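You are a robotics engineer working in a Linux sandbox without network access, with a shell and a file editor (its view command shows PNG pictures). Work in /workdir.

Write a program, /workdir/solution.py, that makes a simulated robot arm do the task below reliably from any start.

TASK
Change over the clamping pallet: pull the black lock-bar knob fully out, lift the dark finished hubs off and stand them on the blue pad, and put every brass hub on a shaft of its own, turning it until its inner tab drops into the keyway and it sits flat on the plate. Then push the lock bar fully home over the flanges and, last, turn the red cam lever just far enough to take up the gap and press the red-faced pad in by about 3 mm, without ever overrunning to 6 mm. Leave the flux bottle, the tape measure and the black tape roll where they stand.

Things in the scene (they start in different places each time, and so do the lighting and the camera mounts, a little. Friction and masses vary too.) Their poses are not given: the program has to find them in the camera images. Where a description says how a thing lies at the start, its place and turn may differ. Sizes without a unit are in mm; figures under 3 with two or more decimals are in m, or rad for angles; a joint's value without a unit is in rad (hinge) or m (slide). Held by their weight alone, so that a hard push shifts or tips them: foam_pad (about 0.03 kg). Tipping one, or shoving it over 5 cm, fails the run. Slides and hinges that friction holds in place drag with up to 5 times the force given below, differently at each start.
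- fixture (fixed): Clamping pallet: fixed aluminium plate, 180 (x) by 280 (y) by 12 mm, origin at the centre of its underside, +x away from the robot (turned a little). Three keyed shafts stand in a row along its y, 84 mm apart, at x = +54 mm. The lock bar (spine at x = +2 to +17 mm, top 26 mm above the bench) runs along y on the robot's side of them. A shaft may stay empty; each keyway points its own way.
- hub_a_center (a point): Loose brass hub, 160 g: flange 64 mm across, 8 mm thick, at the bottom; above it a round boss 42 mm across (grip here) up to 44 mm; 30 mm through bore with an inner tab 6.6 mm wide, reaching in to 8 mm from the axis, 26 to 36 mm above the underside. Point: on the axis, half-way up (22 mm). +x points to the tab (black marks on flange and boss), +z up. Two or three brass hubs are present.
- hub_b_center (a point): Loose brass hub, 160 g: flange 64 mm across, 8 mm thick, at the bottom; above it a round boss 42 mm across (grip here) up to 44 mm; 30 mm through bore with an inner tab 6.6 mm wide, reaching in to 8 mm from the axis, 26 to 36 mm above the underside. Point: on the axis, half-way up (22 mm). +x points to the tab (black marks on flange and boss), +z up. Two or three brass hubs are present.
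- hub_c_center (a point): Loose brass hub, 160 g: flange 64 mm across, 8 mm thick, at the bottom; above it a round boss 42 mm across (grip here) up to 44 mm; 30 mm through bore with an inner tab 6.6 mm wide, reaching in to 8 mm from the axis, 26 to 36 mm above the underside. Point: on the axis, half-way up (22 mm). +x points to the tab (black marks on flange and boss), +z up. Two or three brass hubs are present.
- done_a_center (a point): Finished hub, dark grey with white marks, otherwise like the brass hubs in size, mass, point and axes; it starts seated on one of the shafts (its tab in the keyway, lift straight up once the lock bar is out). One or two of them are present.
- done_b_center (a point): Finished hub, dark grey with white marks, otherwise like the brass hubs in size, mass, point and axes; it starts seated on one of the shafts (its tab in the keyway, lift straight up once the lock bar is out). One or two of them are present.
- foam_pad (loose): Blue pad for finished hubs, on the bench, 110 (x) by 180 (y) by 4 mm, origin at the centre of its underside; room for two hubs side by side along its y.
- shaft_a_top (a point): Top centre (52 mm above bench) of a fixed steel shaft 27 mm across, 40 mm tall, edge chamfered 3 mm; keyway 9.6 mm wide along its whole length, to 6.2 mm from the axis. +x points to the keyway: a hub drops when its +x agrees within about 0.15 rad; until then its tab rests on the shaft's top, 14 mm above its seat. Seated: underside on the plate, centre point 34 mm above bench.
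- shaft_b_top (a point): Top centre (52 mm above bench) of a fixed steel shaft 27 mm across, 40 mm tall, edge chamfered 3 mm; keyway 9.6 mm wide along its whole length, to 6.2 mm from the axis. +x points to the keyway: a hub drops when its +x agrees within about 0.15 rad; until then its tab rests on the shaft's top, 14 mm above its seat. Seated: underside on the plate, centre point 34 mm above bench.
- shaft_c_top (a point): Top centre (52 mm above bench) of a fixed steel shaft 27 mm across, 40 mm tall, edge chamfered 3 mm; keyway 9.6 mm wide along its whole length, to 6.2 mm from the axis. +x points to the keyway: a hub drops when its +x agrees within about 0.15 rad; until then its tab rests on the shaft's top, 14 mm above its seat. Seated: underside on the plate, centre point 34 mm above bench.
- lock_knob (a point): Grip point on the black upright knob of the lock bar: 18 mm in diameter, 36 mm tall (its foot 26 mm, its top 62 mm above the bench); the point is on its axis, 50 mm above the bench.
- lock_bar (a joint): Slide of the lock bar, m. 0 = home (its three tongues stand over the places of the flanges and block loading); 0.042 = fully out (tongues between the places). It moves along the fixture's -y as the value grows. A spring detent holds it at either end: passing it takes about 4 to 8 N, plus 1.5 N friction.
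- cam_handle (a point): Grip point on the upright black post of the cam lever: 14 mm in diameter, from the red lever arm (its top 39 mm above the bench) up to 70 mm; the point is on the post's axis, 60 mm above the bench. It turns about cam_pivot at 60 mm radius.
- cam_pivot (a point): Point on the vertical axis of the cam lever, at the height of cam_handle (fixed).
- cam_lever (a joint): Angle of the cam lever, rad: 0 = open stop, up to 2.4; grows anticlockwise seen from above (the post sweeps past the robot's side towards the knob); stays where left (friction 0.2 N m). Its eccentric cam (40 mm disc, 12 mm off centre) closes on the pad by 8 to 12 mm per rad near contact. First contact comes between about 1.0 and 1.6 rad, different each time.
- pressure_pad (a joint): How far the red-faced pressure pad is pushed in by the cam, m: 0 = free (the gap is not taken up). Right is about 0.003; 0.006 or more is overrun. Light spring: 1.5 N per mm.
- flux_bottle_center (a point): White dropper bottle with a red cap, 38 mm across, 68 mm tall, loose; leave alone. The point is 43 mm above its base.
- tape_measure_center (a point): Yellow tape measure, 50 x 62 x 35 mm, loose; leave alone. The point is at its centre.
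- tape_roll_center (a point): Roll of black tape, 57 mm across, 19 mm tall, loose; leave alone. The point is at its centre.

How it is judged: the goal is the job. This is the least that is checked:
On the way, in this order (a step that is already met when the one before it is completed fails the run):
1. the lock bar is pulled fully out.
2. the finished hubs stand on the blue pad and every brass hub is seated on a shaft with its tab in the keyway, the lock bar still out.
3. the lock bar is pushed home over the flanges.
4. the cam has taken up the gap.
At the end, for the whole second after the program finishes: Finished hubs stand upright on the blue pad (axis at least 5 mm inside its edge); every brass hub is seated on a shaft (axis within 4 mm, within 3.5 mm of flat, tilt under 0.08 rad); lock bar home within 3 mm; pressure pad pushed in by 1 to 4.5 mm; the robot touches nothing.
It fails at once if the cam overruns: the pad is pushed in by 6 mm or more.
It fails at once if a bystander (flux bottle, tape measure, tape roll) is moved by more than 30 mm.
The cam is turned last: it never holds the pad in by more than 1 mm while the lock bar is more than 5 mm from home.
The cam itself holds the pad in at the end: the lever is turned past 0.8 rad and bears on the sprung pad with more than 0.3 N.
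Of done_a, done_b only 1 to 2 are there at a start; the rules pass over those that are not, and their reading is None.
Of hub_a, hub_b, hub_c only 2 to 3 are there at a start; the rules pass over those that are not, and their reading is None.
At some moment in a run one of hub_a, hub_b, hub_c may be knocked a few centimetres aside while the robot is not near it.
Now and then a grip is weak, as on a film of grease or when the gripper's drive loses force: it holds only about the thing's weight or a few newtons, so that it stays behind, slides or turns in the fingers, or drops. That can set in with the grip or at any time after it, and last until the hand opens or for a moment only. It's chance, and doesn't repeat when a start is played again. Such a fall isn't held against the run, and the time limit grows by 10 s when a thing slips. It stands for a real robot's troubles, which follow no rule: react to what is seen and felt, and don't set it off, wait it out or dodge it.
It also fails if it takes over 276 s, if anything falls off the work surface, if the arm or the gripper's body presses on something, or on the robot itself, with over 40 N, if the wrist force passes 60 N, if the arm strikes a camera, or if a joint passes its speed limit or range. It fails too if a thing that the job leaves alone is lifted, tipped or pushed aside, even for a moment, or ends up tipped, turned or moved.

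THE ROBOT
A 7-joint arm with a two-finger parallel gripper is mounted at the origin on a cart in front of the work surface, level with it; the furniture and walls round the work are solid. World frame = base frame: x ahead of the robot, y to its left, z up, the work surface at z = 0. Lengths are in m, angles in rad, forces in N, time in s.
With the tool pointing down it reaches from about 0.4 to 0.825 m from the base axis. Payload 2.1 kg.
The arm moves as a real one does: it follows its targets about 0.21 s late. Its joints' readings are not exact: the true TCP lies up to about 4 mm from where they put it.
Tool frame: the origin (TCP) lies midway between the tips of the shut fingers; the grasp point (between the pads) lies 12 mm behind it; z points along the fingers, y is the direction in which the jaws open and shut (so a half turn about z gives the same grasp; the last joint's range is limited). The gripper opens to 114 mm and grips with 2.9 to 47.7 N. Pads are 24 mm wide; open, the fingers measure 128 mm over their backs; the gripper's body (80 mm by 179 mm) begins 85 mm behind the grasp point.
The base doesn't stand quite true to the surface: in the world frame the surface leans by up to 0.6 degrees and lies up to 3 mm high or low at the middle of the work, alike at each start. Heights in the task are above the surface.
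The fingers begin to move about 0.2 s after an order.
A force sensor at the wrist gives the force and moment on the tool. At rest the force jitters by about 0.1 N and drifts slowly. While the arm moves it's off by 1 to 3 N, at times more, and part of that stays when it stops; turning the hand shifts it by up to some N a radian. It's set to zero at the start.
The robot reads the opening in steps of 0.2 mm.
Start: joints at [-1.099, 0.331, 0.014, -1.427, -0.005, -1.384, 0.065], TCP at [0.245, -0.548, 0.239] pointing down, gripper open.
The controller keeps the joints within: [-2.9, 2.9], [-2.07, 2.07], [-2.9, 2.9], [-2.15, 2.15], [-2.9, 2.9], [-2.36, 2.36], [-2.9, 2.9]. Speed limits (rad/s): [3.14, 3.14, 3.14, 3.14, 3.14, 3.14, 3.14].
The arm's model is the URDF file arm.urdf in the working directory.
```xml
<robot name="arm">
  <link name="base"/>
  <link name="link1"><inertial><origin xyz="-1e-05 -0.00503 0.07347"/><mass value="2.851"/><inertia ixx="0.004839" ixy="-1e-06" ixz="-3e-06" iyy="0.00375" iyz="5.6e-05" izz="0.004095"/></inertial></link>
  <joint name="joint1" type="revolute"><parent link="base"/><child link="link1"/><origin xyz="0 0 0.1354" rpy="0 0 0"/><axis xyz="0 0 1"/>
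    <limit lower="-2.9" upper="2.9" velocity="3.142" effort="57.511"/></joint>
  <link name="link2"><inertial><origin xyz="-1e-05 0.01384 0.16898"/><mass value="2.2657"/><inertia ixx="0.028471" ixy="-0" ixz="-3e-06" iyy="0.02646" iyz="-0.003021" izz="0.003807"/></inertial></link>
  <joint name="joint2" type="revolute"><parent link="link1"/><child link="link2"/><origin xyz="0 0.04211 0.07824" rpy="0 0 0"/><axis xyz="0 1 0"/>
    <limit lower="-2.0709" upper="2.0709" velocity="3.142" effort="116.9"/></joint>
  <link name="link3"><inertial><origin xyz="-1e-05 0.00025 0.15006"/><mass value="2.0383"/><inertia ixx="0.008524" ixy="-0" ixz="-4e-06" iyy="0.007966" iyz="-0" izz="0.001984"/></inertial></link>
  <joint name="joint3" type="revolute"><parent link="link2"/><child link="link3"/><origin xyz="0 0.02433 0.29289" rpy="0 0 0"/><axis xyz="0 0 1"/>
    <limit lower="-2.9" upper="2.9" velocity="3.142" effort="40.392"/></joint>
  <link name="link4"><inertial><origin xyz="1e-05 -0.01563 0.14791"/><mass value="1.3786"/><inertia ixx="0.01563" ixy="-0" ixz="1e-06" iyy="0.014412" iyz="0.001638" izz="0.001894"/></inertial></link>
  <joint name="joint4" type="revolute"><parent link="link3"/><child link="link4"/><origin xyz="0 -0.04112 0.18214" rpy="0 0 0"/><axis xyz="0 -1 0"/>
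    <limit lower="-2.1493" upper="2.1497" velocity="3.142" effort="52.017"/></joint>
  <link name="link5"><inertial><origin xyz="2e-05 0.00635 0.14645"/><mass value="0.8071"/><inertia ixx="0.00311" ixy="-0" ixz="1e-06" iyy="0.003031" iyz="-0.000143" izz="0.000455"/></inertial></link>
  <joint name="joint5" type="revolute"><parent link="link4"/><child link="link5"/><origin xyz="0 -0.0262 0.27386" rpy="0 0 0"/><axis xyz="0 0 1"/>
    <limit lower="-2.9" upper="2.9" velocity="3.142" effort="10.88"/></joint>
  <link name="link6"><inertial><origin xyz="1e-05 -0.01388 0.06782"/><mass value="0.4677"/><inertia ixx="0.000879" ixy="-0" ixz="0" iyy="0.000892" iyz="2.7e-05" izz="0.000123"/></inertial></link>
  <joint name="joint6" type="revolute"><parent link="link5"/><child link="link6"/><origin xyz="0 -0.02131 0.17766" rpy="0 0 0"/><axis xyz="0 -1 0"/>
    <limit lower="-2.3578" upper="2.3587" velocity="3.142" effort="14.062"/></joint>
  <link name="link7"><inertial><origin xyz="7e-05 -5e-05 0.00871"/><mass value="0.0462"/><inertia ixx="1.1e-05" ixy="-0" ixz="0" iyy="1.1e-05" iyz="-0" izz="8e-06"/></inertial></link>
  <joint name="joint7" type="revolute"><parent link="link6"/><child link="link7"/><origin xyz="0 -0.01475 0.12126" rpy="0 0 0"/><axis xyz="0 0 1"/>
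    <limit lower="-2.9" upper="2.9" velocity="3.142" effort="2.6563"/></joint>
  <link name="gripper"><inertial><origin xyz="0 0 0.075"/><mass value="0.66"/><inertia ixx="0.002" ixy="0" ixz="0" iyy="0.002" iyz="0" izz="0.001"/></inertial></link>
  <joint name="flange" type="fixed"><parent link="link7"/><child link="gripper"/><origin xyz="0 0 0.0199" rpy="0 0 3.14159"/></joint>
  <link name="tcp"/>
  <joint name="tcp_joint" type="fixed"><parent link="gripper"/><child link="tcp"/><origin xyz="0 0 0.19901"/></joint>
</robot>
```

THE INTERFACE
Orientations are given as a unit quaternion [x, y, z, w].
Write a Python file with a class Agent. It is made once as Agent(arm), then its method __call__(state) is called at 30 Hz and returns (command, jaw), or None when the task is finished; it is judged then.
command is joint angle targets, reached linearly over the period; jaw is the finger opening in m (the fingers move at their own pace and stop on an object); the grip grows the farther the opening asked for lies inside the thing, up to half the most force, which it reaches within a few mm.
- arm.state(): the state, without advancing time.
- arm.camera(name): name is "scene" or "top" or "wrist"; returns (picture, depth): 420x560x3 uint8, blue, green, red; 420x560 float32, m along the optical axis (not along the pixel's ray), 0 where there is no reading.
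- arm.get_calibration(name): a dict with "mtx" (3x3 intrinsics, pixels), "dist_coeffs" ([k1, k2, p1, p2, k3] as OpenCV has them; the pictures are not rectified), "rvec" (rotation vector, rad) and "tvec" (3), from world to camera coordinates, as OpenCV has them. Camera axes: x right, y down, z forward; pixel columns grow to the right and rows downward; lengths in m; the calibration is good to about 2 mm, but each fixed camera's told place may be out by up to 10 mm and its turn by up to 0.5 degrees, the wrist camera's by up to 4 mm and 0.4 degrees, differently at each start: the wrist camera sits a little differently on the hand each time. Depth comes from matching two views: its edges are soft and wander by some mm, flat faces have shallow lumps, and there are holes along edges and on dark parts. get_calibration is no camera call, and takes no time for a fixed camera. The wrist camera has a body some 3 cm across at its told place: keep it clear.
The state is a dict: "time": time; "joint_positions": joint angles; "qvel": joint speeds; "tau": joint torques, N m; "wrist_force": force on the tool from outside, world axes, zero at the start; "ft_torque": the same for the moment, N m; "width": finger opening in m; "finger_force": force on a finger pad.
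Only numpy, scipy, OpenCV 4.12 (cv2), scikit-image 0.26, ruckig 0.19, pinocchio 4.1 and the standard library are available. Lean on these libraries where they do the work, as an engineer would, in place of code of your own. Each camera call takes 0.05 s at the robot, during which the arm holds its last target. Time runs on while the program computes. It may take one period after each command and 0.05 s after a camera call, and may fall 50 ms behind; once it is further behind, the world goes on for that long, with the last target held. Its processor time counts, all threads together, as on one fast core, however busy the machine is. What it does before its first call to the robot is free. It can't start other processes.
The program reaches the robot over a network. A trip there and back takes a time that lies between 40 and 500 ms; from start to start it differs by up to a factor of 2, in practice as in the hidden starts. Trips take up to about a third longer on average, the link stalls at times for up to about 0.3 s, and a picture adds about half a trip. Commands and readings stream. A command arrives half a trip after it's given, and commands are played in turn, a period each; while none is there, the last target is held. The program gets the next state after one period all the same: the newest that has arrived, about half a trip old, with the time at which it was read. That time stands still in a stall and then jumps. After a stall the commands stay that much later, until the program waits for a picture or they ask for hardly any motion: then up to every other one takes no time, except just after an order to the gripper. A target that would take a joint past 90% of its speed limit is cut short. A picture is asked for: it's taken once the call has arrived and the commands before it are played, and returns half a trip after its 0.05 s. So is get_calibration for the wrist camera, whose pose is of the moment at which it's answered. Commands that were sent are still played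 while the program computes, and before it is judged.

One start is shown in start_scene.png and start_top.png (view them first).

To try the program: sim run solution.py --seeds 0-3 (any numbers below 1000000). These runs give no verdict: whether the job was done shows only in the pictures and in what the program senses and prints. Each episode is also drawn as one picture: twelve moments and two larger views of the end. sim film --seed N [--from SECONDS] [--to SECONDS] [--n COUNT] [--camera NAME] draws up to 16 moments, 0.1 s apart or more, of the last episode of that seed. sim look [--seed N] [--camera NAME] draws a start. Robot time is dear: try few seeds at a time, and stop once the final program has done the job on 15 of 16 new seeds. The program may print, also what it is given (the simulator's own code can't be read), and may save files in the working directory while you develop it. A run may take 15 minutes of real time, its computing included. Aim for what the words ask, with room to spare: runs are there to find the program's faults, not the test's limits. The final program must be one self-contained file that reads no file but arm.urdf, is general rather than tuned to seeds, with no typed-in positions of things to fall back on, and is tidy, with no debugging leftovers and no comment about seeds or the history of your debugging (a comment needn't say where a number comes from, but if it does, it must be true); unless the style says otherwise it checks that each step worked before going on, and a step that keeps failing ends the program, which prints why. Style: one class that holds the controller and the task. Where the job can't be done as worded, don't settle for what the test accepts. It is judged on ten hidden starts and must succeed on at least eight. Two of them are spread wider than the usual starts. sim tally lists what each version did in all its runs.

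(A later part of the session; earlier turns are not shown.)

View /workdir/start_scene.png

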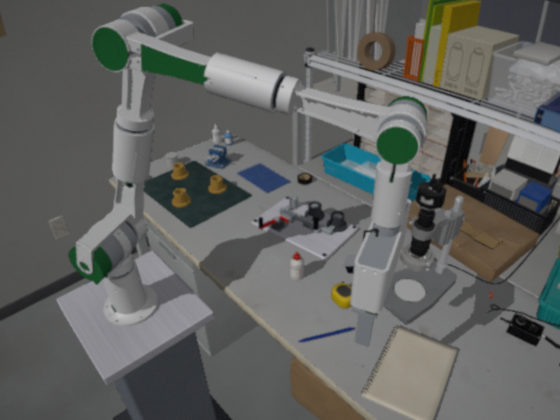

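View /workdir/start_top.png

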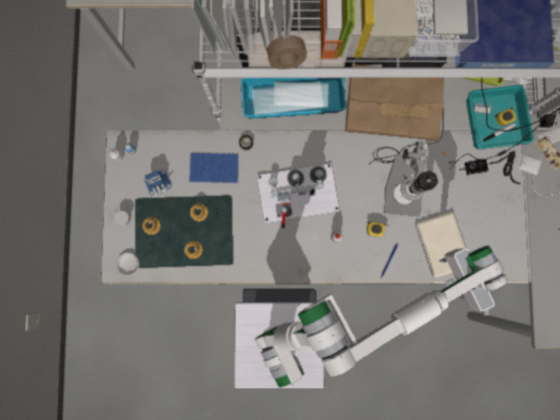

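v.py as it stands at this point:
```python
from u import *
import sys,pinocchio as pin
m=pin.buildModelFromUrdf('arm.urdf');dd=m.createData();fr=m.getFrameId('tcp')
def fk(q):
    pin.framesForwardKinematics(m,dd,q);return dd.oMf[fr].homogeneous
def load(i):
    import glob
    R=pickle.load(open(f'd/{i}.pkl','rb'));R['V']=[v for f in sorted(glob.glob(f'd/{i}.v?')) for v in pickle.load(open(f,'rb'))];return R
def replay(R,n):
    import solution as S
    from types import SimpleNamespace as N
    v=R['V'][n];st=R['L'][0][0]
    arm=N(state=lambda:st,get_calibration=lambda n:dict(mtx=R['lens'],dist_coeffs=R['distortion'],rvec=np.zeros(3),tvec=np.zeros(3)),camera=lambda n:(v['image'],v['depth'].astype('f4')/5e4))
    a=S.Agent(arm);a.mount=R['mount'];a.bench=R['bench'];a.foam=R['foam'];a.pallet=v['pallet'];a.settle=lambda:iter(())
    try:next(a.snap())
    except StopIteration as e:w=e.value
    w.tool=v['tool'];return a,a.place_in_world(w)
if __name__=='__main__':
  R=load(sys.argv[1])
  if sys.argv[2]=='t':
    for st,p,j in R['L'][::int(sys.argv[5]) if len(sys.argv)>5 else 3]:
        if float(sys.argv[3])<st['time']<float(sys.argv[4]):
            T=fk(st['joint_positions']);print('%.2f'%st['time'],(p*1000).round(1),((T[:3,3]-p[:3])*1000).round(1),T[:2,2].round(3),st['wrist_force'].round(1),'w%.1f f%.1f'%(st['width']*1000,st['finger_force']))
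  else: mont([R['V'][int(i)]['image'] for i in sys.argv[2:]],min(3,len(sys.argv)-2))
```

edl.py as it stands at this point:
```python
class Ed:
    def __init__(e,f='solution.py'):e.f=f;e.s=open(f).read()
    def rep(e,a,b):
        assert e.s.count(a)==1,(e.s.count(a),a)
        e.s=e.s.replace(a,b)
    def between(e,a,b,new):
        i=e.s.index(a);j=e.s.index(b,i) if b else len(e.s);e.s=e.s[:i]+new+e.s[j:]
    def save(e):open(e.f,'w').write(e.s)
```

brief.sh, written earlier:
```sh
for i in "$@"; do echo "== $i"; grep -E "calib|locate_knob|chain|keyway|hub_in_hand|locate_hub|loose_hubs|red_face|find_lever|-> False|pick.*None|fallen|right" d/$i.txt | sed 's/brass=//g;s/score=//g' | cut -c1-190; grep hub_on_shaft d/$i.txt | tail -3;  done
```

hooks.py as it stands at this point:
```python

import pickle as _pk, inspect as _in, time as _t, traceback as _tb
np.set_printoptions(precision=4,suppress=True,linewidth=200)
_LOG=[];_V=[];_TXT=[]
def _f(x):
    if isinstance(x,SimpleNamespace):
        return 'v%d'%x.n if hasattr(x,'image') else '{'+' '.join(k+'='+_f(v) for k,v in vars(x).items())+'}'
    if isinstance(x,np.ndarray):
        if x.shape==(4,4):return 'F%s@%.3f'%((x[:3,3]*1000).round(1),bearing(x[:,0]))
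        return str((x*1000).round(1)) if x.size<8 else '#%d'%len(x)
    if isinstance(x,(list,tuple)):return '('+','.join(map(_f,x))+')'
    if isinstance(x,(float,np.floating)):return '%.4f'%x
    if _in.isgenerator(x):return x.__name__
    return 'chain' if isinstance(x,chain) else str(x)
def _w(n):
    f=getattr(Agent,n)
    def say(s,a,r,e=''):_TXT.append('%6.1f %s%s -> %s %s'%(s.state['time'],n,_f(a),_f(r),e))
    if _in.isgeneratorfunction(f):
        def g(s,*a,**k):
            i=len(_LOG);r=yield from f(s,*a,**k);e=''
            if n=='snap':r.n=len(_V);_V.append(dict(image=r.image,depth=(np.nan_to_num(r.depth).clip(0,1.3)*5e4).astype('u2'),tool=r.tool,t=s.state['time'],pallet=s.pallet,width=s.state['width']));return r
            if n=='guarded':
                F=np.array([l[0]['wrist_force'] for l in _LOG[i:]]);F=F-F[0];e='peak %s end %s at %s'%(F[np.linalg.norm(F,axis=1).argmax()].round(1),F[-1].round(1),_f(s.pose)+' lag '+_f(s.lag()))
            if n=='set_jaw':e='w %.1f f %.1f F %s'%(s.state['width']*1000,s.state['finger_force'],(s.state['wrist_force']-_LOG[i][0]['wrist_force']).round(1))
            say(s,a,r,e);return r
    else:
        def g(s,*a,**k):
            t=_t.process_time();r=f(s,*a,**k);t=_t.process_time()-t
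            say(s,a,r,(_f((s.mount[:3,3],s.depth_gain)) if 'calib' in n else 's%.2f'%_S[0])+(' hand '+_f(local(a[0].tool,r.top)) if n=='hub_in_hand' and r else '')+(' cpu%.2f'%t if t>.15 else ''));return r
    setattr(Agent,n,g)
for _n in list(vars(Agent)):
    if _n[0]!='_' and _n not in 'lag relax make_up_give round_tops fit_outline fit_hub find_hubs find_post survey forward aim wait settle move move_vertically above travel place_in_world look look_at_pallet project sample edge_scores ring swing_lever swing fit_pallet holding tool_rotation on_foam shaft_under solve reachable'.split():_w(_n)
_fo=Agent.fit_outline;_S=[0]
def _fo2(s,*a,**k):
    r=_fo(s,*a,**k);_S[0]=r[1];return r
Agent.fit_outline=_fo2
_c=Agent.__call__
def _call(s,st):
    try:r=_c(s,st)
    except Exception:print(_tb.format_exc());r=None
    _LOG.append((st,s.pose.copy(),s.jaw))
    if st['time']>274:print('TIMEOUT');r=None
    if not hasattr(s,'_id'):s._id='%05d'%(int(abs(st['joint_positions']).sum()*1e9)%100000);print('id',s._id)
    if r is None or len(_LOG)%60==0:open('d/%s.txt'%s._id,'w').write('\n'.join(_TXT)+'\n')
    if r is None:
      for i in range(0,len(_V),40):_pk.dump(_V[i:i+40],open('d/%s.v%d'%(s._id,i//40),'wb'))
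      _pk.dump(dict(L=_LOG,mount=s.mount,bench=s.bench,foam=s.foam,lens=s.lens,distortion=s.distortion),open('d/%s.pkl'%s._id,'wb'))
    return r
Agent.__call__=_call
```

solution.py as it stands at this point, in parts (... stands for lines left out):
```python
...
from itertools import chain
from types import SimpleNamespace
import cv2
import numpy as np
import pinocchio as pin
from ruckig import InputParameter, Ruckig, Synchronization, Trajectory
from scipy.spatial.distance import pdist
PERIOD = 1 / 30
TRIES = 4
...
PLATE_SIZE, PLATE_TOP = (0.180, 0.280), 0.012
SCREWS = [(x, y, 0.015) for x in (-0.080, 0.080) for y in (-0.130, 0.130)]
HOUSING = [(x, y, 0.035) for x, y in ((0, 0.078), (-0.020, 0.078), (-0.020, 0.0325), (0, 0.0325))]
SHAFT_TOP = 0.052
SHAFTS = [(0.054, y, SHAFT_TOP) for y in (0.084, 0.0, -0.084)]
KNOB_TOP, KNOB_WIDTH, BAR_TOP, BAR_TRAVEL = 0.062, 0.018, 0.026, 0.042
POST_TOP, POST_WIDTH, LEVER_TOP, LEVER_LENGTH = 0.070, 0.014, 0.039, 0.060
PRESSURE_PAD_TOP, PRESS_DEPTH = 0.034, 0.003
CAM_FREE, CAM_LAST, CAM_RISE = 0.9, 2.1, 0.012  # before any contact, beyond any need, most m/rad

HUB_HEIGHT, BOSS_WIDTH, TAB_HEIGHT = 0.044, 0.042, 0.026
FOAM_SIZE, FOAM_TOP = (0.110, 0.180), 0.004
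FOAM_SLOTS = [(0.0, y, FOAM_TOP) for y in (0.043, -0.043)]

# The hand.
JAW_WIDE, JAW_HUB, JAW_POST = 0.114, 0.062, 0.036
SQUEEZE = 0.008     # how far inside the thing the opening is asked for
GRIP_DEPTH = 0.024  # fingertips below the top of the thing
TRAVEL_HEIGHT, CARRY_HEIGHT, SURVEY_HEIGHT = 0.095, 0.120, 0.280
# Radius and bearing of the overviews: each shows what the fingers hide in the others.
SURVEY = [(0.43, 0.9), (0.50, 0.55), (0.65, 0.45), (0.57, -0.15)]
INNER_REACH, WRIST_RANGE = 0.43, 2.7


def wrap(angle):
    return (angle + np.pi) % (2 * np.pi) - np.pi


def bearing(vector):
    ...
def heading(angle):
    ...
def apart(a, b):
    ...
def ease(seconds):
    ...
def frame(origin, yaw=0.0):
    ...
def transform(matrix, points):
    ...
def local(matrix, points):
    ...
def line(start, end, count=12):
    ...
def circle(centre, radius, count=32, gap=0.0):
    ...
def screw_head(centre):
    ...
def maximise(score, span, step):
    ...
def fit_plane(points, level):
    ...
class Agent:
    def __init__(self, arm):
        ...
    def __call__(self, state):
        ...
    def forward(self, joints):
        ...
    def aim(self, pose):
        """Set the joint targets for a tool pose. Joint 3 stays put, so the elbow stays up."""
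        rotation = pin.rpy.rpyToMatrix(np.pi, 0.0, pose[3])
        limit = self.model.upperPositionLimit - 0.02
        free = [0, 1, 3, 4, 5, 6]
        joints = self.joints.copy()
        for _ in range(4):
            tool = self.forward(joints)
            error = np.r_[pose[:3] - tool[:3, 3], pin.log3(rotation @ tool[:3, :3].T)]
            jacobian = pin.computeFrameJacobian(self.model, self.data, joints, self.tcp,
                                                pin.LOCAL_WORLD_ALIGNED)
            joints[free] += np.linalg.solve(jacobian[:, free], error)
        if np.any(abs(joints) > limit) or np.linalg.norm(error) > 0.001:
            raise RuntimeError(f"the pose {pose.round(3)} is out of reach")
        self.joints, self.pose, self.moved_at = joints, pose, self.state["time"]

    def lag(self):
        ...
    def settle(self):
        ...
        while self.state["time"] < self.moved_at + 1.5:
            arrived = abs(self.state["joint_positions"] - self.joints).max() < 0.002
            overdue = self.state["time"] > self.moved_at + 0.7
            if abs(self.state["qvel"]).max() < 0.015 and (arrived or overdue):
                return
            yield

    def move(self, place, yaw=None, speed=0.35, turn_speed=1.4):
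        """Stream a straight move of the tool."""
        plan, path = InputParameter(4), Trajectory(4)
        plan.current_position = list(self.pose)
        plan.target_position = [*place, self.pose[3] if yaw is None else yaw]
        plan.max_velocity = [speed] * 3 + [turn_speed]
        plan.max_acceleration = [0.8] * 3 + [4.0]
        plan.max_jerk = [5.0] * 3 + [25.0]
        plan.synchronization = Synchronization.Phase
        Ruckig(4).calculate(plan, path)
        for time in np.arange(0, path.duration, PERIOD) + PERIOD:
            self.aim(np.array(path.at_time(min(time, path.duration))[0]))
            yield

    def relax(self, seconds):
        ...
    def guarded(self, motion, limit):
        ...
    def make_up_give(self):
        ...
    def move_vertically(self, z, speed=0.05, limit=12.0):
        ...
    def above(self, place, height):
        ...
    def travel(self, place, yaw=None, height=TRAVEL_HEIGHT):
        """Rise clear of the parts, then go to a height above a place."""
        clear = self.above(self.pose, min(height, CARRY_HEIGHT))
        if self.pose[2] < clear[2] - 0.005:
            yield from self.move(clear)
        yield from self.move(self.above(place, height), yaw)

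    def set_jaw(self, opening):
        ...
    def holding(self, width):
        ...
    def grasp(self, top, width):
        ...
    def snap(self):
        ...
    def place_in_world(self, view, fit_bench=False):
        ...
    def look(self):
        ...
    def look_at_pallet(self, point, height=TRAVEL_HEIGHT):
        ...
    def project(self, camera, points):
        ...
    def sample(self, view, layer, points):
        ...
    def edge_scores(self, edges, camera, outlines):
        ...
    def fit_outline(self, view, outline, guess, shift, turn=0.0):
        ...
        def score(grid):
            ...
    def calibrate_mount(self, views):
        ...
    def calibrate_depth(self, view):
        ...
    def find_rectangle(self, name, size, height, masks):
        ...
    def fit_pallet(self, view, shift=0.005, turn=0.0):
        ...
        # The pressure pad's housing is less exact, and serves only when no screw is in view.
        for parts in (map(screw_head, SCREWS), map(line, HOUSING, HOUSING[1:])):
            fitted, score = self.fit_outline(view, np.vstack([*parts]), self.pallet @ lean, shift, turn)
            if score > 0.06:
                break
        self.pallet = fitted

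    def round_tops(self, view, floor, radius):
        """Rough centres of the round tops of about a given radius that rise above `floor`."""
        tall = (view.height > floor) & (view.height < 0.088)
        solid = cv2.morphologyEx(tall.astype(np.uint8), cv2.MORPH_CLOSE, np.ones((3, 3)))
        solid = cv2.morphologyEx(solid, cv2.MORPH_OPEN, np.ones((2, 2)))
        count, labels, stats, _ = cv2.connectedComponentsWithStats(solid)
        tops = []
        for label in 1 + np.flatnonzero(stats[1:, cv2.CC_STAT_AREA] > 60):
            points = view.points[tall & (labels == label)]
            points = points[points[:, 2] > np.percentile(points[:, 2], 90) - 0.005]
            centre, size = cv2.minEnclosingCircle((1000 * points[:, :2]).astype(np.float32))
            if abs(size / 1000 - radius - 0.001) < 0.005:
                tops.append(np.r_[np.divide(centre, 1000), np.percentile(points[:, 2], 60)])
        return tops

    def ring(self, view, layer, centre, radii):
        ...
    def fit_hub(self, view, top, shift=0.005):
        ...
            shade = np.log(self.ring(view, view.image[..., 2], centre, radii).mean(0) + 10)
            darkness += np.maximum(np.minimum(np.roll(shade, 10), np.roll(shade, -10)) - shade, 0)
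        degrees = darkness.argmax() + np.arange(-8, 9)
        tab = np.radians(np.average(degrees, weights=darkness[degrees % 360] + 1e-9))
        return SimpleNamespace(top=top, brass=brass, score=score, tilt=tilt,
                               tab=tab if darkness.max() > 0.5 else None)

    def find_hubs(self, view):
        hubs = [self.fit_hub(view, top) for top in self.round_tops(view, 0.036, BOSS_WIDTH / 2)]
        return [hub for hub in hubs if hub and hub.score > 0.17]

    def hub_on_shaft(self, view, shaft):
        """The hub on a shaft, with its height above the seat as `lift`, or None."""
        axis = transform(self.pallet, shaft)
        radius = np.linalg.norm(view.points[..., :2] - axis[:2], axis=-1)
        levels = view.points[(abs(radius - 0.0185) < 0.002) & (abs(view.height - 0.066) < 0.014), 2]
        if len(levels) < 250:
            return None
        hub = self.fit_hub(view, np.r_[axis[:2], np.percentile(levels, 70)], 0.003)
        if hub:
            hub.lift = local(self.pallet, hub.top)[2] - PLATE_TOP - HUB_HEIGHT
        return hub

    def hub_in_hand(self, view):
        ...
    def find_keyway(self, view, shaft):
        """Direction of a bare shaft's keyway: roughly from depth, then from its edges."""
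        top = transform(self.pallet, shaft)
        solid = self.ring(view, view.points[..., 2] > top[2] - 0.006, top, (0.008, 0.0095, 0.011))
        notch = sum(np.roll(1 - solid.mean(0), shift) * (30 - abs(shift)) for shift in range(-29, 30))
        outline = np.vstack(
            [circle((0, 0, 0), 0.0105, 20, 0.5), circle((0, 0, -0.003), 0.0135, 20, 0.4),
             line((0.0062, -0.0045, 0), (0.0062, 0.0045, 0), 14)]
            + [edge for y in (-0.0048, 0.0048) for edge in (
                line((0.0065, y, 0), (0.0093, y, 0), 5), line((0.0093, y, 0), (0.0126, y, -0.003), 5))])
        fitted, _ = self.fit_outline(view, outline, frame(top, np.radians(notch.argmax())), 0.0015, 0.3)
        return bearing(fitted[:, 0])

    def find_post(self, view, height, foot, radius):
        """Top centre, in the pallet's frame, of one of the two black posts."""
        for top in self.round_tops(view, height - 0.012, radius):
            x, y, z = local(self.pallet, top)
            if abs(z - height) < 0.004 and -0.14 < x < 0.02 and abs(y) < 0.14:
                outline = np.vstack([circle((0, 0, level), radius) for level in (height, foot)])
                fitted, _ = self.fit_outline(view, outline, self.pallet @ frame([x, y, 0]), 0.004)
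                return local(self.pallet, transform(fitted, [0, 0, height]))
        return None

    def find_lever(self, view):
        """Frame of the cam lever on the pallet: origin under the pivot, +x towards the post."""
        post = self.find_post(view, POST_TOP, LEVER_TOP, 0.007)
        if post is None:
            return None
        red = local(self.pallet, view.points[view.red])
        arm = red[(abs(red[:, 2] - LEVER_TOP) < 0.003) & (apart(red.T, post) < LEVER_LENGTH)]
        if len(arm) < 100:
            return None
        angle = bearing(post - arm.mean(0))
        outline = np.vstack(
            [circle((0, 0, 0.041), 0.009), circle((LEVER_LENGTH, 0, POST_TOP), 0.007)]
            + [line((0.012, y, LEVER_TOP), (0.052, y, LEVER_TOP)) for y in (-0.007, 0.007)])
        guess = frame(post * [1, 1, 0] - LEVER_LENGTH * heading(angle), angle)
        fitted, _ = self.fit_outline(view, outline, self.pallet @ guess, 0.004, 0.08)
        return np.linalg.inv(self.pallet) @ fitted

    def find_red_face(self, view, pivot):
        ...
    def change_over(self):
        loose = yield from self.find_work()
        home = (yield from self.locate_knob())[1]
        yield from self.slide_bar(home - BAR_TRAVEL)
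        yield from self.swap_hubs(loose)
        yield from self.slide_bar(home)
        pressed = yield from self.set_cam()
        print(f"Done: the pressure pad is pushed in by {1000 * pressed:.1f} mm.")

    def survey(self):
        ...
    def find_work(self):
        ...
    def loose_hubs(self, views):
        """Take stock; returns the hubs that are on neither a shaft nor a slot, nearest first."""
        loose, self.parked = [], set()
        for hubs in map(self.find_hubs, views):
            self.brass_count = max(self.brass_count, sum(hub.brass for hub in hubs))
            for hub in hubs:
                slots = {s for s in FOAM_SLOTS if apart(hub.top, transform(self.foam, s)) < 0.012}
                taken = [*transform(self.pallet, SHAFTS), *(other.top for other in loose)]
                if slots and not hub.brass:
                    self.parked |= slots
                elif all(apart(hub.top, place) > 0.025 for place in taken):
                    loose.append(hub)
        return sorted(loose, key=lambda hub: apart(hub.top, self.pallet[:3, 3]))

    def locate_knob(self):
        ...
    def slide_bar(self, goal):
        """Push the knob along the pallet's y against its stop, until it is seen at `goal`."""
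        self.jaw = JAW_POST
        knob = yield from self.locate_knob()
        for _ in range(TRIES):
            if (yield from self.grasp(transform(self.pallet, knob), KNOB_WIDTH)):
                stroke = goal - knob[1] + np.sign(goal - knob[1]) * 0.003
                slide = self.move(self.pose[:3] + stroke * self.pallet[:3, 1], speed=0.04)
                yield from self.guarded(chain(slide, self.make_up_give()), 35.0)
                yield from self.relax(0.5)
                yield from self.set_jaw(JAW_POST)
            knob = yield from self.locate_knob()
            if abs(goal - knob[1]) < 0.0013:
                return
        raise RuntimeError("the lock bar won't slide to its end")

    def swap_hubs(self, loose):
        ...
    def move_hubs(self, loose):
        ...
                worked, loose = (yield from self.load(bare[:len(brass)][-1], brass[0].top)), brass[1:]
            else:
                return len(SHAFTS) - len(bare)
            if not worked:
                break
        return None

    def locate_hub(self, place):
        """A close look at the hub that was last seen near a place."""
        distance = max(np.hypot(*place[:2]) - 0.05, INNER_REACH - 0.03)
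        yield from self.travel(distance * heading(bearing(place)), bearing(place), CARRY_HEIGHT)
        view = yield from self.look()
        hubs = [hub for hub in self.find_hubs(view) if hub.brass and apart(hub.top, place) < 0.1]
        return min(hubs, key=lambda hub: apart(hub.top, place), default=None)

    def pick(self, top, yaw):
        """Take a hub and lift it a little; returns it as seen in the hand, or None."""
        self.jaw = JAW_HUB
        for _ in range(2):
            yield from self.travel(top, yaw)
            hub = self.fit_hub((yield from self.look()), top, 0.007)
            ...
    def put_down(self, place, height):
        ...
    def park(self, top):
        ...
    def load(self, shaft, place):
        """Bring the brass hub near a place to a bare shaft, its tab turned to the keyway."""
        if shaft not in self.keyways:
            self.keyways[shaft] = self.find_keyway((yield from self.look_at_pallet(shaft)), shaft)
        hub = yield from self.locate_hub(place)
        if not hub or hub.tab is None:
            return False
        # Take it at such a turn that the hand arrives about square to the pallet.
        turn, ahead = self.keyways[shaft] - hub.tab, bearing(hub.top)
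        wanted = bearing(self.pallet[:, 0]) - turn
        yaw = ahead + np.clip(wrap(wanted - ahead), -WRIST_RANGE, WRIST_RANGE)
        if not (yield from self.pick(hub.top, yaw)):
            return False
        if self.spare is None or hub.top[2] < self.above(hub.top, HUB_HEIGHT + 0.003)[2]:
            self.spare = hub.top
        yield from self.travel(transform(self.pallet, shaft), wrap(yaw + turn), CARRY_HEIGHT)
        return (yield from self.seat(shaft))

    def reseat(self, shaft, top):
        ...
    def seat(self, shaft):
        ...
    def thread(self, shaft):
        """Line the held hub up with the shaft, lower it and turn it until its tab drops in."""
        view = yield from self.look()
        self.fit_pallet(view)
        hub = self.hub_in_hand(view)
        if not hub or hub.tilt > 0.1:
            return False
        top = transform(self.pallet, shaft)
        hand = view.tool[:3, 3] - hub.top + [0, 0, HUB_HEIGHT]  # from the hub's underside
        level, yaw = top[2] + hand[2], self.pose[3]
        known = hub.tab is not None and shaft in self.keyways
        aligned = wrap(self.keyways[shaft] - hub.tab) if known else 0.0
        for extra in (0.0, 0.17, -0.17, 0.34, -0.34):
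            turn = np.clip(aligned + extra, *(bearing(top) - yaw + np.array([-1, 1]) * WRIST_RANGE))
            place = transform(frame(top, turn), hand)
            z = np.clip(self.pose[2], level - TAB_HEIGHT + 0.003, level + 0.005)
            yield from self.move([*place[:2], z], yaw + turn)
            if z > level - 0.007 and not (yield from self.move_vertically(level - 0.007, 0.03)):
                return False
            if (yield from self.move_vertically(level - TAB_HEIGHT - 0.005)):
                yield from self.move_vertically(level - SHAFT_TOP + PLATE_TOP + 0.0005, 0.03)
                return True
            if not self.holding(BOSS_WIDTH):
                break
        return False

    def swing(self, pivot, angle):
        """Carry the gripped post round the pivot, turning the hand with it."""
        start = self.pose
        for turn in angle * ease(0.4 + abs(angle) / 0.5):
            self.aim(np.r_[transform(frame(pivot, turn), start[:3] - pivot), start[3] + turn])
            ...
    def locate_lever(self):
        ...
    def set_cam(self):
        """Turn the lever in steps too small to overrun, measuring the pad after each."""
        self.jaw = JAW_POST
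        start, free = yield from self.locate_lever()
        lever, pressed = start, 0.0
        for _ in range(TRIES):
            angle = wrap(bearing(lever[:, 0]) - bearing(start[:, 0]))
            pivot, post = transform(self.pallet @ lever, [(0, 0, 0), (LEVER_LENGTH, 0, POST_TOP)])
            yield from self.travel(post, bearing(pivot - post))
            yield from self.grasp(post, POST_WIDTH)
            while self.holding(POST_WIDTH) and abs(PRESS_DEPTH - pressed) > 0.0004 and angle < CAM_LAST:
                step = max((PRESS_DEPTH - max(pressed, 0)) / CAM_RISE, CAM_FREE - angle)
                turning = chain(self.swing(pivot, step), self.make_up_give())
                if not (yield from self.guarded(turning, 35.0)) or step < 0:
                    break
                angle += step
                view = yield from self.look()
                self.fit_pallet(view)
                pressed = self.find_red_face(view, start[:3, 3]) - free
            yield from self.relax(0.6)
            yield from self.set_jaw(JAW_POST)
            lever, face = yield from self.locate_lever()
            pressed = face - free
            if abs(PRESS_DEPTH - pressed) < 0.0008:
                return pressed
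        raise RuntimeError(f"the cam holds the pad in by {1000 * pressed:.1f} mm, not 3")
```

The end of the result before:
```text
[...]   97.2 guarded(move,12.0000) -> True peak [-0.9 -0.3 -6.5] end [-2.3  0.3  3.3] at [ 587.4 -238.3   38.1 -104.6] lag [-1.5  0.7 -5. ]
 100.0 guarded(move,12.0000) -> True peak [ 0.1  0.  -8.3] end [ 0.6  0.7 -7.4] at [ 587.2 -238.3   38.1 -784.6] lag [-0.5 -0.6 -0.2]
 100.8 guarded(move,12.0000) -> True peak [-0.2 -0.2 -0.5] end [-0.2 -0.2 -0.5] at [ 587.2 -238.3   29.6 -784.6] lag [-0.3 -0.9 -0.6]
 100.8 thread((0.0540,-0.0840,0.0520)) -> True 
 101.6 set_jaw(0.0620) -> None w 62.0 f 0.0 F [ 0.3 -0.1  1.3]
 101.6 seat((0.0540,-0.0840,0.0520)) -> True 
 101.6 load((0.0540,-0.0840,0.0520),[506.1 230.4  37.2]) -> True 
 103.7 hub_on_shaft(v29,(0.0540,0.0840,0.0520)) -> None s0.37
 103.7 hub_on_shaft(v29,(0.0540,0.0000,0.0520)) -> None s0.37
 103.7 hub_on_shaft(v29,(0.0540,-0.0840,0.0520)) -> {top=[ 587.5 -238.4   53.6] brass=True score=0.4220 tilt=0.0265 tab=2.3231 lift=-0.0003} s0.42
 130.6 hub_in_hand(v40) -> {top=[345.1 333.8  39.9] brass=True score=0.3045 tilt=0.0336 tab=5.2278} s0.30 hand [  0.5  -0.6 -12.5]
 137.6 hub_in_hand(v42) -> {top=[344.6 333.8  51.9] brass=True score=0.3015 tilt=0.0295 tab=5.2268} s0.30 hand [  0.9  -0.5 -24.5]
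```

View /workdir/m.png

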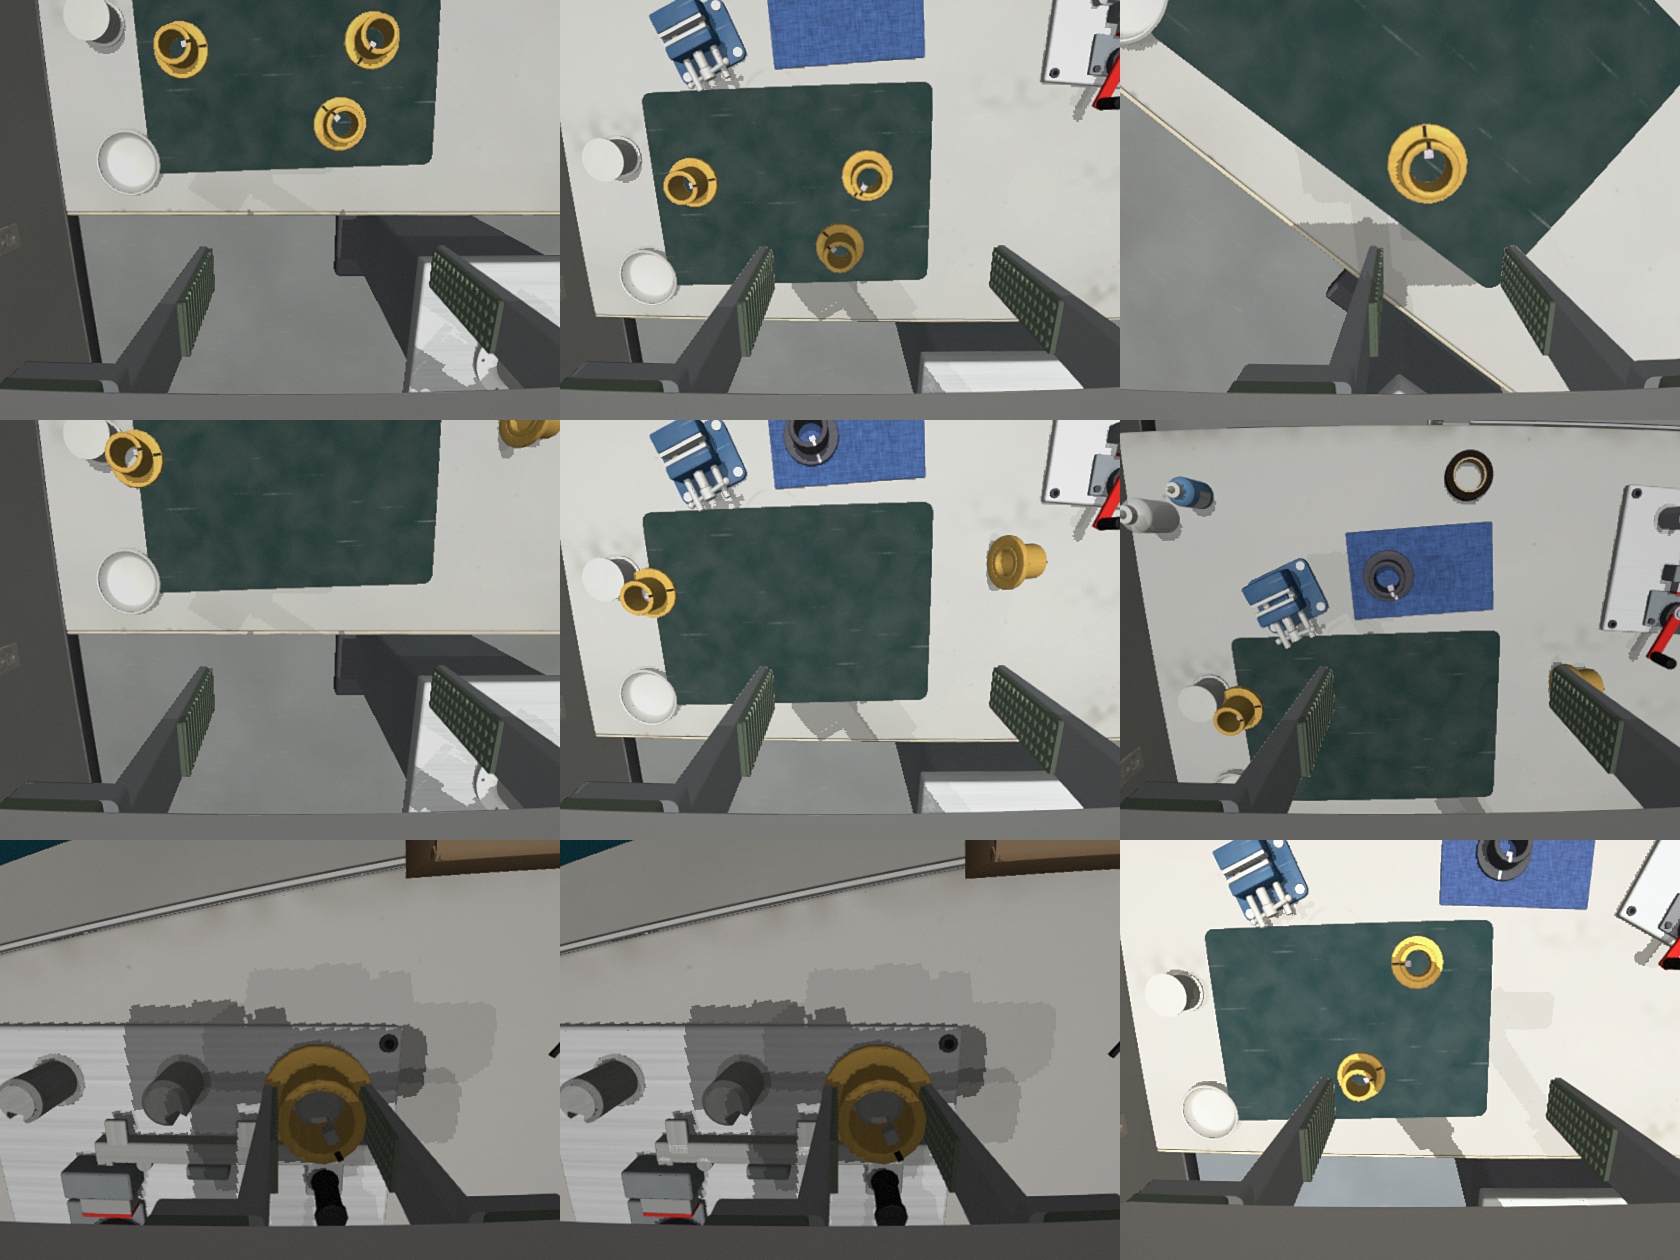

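```bash
cd /workdir; python3 - <<'E'
from v import *
from solution import *
R=load('75472');a,w=replay(R,5)
a.fit_pallet(w);a.fit_pallet(w,.009,.04);print([a.fit_outline(w,screw_head((0,0,0)),a.pallet@frame(s),.008)[1] for s in SCREWS]);a.calibrate_depth(w);print(a.depth_gain)
a.model.upperPositionLimit=np.ones(7)*9
for q3 in(-.6,-.4,-.2,0,.2,.4,.6,.8,1.):
    o=[]
    for r in(.46,.43,.41,.39,.37):
        a.joints=np.array([0,.3,0,-2,0,-.8,0.])
        for t in np.linspace(0,q3,10):a.joints[2]=t;a.aim(np.array([r,0,.012,0]))
        o.append(a.joints[3])
    print(q3,np.array(o),a.joints)
E
```

```text
[np.float32(0.19300325), np.float32(0.46171197), np.float32(0.4520608), np.float32(0.46001235)]
1.0002790330547457
-0.6 [-1.9546 -2.029  -2.0779 -2.1262 -2.174 ] [ 0.6555  0.2722 -0.6    -2.174   0.2237 -0.7537 -0.0915]
-0.4 [-1.9876 -2.0612 -2.1095 -2.1571 -2.2041] [ 0.4752  0.2109 -0.4    -2.2041  0.1203 -0.7464 -0.0054]
-0.2 [-2.0216 -2.0944 -2.1419 -2.1888 -2.2349] [ 0.2885  0.1663 -0.2    -2.2349  0.0486 -0.7442  0.0554]
0 [-2.0561 -2.1279 -2.1747 -2.2208 -2.2661] [ 0.1     0.132   0.     -2.2661 -0.     -0.7435  0.1   ]
0.2 [-2.0902 -2.1609 -2.207  -2.2523 -2.2968] [-0.0876  0.1041  0.2    -2.2968 -0.0305 -0.7429  0.1339]
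0.4 [-2.1231 -2.1928 -2.2381 -2.2826 -2.3262] [-0.2728  0.0803  0.4    -2.3262 -0.0463 -0.7419  0.1601]
0.6 [-2.1541 -2.2227 -2.2672 -2.3108 -2.3535] [-0.4551  0.059   0.6    -2.3535 -0.0494 -0.74    0.1806]
0.8 [-2.1827 -2.25   -2.2936 -2.3362 -2.3778] [-0.6342  0.0387  0.8    -2.3778 -0.0413 -0.7372  0.196 ]
1.0 [-2.2082 -2.2742 -2.3167 -2.3581 -2.3984] [-0.8107  0.0181  1.     -2.3984 -0.0227 -0.7335  0.2061]
```

```bash
cd /workdir; python3 - <<'E'
from edl import Ed
e=Ed()
e.between("    def move(self","    def relax",'''    def move(self, place, yaw=None, speed=TRAVEL_SPEED):
        """Stream a straight move of the tool. Near the base, joint 3 swings the elbow aside."""
        elbow = np.interp(np.hypot(*place[:2]), (0.37, 0.45), (-0.9, 0.0))
        plan, path = InputParameter(5), Trajectory(5)
        plan.current_position = [*self.pose, self.joints[2]]
        plan.target_position = [*place, self.pose[3] if yaw is None else yaw, elbow]
        plan.max_velocity = [speed] * 3 + [1.4, 0.8]
        plan.max_acceleration = [0.8] * 3 + [4.0, 2.5]
        plan.max_jerk = [5.0] * 3 + [25.0, 15.0]
        plan.synchronization = Synchronization.Phase
        Ruckig(5).calculate(plan, path)
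        for time in np.arange(0, path.duration, PERIOD) + PERIOD:
            *pose, self.joints[2] = path.at_time(min(time, path.duration))[0]
            self.aim(np.array(pose))
            yield

''')
e.rep("for a tool pose. Joint 3 stays put, so the elbow stays up.","for a tool pose, leaving joint 3 as it is.")
e.rep("INNER_REACH, WRIST_RANGE","TRAVEL_SPEED, CARRY_SPEED = 0.35, 0.2\nINNER_REACH, WRIST_RANGE")
e.rep("        yield from self.move(self.above(place, height), yaw)\n","        speed = CARRY_SPEED if self.holding(BOSS_WIDTH) else TRAVEL_SPEED\n        yield from self.move(self.above(place, height), yaw, speed)\n")
e.rep("0.114, 0.062, 0.036","0.114, 0.058, 0.036")
e.rep("def round_tops(self, view, floor, radius):","def round_tops(self, view, floor, radius, mask=True):")
e.rep("tall = (view.height > floor)","tall = mask & (view.height > floor)")
e.between("    def find_hubs","    def hub_on_shaft",'''    def find_hubs(self, view):
        """All upright hubs in a view. Colour parts a brass hub from a thing it stands against."""
        hubs = []
        for mask in (view.brass, True):
            for top in self.round_tops(view, 0.036, BOSS_WIDTH / 2, mask):
                if all(apart(top, other.top) > 0.025 for other in hubs):
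                    hub = self.fit_hub(view, top)
                    if hub and hub.score > 0.17:
                        hubs.append(hub)
        return hubs

''')
e.between("    def locate_hub","    def pick",'''    def grip_yaw(self, view, top, wanted):
        """The turn of the hand nearest to `wanted` at which the fingers fit round a hub."""
        beside = (view.points[..., 2] > top[2] - GRIP_DEPTH - 0.003) & (view.height < 0.088)
        beside &= abs(apart(view.points.T, top).T - 0.040) < 0.012
        ahead = bearing(top)
        yaws = ahead + np.arange(-WRIST_RANGE, WRIST_RANGE, 0.05)

        def cost(yaw):
            offsets = abs(local(frame(top, yaw), view.points[beside])[:, :2])
            hits = np.all(offsets < [0.017, JAW_HUB / 2 + 0.012], -1).sum()
            return abs(wrap(yaw - wanted)) + 0.05 * max(hits - 10, 0)

        return min(yaws[abs(wrap(yaws - wanted)) < np.pi / 2], key=cost)

''')
e.between("        hub = yield from self.locate_hub(place)","        if not (yield from self.pick(hub.top, yaw))",'''        distance = max(np.hypot(*place[:2]) - 0.05, INNER_REACH - 0.03)
        yield from self.travel(distance * heading(bearing(place)), bearing(place), CARRY_HEIGHT)
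        view = yield from self.look()
        hubs = [hub for hub in self.find_hubs(view)
                if hub.brass and apart(hub.top, place) < 0.1 and not self.over_shaft(hub.top)]
        if not hubs:
            return False
        hub = min(hubs, key=lambda hub: apart(hub.top, place))
        # Take it at such a turn that the hand arrives about square to the pallet.
        turn = 0.0 if hub.tab is None else self.keyways[shaft] - hub.tab
        yaw = self.grip_yaw(view, hub.top, bearing(self.pallet[:, 0]) - turn)
''')
e.rep("""                taken = [*transform(self.pallet, SHAFTS), *(other.top for other in loose)]
""","""                new = all(apart(hub.top, other.top) > 0.025 for other in loose)
""")
e.rep("elif all(apart(hub.top, place) > 0.025 for place in taken):","elif new and not self.over_shaft(hub.top):")
e.rep("    def hub_on_shaft",'''    def over_shaft(self, point):
        return apart(transform(self.pallet, SHAFTS).T, point).min() < 0.025

    def hub_on_shaft''')
e.between("        if not hub or hub.tilt > 0.1:","    def swing",'''        top = transform(self.pallet, shaft)
        if not hub or (hub.tilt > 0.1 and hub.top[2] - HUB_HEIGHT > top[2]):
            return False
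        hand = view.tool[:3, 3] - hub.top + [0, 0, HUB_HEIGHT]  # from the hub's underside
        entry = top[2] + hand[2]  # heights of the hand: bore meets shaft, tab meets it, hub is down
        riding, seated = entry - TAB_HEIGHT, entry - SHAFT_TOP + PLATE_TOP
        yaw, ahead = self.pose[3], bearing(top)
        known = hub.tab is not None and shaft in self.keyways
        aligned = yaw + (wrap(self.keyways[shaft] - hub.tab) if known else 0.0)
        for extra in (0.0, 0.17, -0.17, 0.34, -0.34):
            turned = np.clip(aligned + extra, ahead - WRIST_RANGE, ahead + WRIST_RANGE)
            place = transform(frame(top, turned - yaw), hand)
            z = np.clip(self.pose[2], riding + 0.003, entry + 0.005)
            yield from self.move([*place[:2], z], turned)
            if z > entry - 0.007 and not (yield from self.move_vertically(entry - 0.007, 0.03)):
                return False
            if (yield from self.move_vertically(riding - 0.005)):
                yield from self.move_vertically(seated + 0.0005, 0.03)
            if not self.holding(BOSS_WIDTH):
                return False
            if self.pose[2] - self.lag()[2] < seated + 0.0035:
                return True
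        return False

''')
e.rep("""        home = (yield from self.locate_knob())[1]
        yield from self.slide_bar(home - BAR_TRAVEL)""","""        self.jaw = JAW_POST
        home = (yield from self.locate_knob())[1]
        yield from self.slide_bar(home - BAR_TRAVEL)""")
e.rep("self.find_post(view, POST_TOP, LEVER_TOP, 0.007)","self.find_post(view, POST_TOP, LEVER_TOP, POST_WIDTH / 2)")
e.rep("abs(PRESS_DEPTH - pressed) > 0.0004","abs(PRESS_DEPTH - pressed) > 0.0003")
e.save()
e=Ed('hooks.py');e.rep("'lag relax","'over_shaft lag relax");e.save()
E
sed -i 's/locate_hub/grip_yaw/' brief.sh
python3 - <<'E'
from v import *
from solution import *
R=load('44402')
for n in(35,36,37):
    a,w=replay(R,n)
    for h in a.find_hubs(w):print(n,h.top,h.brass,h.score,[round(a.grip_yaw(w,h.top,y),2) for y in(-1,-.5,0,.5,1)])
for i in('44402','63980','75472'):
    R=load(i);B=[];D=[]
    for n in range(6,len(R['V']),2):
        a,w=replay(R,n);hsv=cv2.cvtColor(w.image,cv2.COLOR_BGR2HSV)
        for h in a.find_hubs(w):(B if h.brass else D).append(np.median(a.ring(w,hsv,h.top,(.018,))[0],0))
    print(i,np.min(B,0),np.max(B,0),np.min(D,0),np.max(D,0))
E
sed -n '/def swing/,$p' solution.py; awk 'length>100' solution.py
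```

```text
35 [0.4312 0.5253 0.0407] True 0.42436862 [np.float64(-1.52), np.float64(-1.52), np.float64(0.63), np.float64(0.63), np.float64(0.98)]
36 [0.4294 0.5261 0.0401] True 0.41080967 [np.float64(-1.61), np.float64(-1.61), np.float64(0.64), np.float64(0.64), np.float64(0.99)]
36 [0.6125 0.3207 0.0433] False 0.22318344 [np.float64(-1.02), np.float64(-0.52), np.float64(-0.02), np.float64(0.48), np.float64(0.98)]
37 [0.431  0.5253 0.0404] True 0.40776858 [np.float64(-1.57), np.float64(-1.57), np.float64(0.68), np.float64(0.68), np.float64(0.88)]
37 [0.6127 0.3188 0.0423] False 0.2824465 [np.float64(-1.02), np.float64(-0.52), np.float64(-0.02), np.float64(0.48), np.float64(0.98)]
44402 [ 20.     153.0459 139.8135] [ 21.     159.416  227.6353] [119.5869  13.9888  50.9136] [123.1211  21.4199  99.9375]
63980 [ 20.     128.127   87.2402] [ 26.9775 163.8125 253.    ] [0. 0. 0.] [115.8867  21.5024  88.1133]
75472 [ 19.4375 135.0977 113.9121] [ 28.2275 166.5801 244.2891] [0. 0. 0.] [111.3281  14.395  105.5371]
    def swing(self, pivot, angle):
        """Carry the gripped post round the pivot, turning the hand with it."""
        start = self.pose
        for turn in angle * ease(0.4 + abs(angle) / 0.5):
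            self.aim(np.r_[transform(frame(pivot, turn), start[:3] - pivot), start[3] + turn])
            yield

    def locate_lever(self):
        """The lever's frame on the pallet, and the place of the pressure pad's face."""
        for attempt in range(TRIES):
            view = yield from self.look_at_pallet((-0.05 - 0.015 * attempt, 0.05, 0))
            lever = self.find_lever(view)
            if lever is not None:
                return lever, self.find_red_face(view, lever[:3, 3])
        raise RuntimeError("the cam lever can't be found")

    def set_cam(self):
        """Turn the lever in steps too small to overrun, measuring the pad after each."""
        self.jaw = JAW_POST
        start, free = yield from self.locate_lever()
        lever, pressed = start, 0.0
        for _ in range(TRIES):
            angle = wrap(bearing(lever[:, 0]) - bearing(start[:, 0]))
            pivot, post = transform(self.pallet @ lever, [(0, 0, 0), (LEVER_LENGTH, 0, POST_TOP)])
            yield from self.travel(post, bearing(pivot - post))
            yield from self.grasp(post, POST_WIDTH)
            while self.holding(POST_WIDTH) and abs(PRESS_DEPTH - pressed) > 0.0003 and angle < CAM_LAST:
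                step = max((PRESS_DEPTH - max(pressed, 0)) / CAM_RISE, CAM_FREE - angle)
                turning = chain(self.swing(pivot, step), self.make_up_give())
                if not (yield from self.guarded(turning, 35.0)) or step < 0:
                    break
                angle += step
                view = yield from self.look()
                self.fit_pallet(view)
                pressed = self.find_red_face(view, start[:3, 3]) - free
            yield from self.relax(0.6)
            yield from self.set_jaw(JAW_POST)
            lever, face = yield from self.locate_lever()
            pressed = face - free
            if abs(PRESS_DEPTH - pressed) < 0.0008:
                return pressed
        raise RuntimeError(f"the cam holds the pad in by {1000 * pressed:.1f} mm, not 3")
            if self.state["time"] > start + 0.6 and ended and np.ptp([*widths.values()][-4:]) < 3e-4:
        """Slide and turn a frame in its own plane until its outline fits; returns it and a score."""
            beyond = (abs(local(frame((0, 0, 0), yaw), patch)[..., :2]) - np.divide(size, 2)).max(-1)
            fitted, score = self.fit_outline(view, np.vstack([*parts]), self.pallet @ lean, shift, turn)
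        notch = sum(np.roll(1 - solid.mean(0), shift) * (30 - abs(shift)) for shift in range(-29, 30))
                line((0.0065, y, 0), (0.0093, y, 0), 5), line((0.0093, y, 0), (0.0126, y, -0.003), 5))])
        fitted, _ = self.fit_outline(view, outline, frame(top, np.radians(notch.argmax())), 0.0015, 0.3)
                worked, loose = (yield from self.load(bare[:len(brass)][-1], brass[0].top)), brass[1:]
        """Stand the held hub on a face at a height above the bench; True if it then stands there."""
            while self.holding(POST_WIDTH) and abs(PRESS_DEPTH - pressed) > 0.0003 and angle < CAM_LAST:
```

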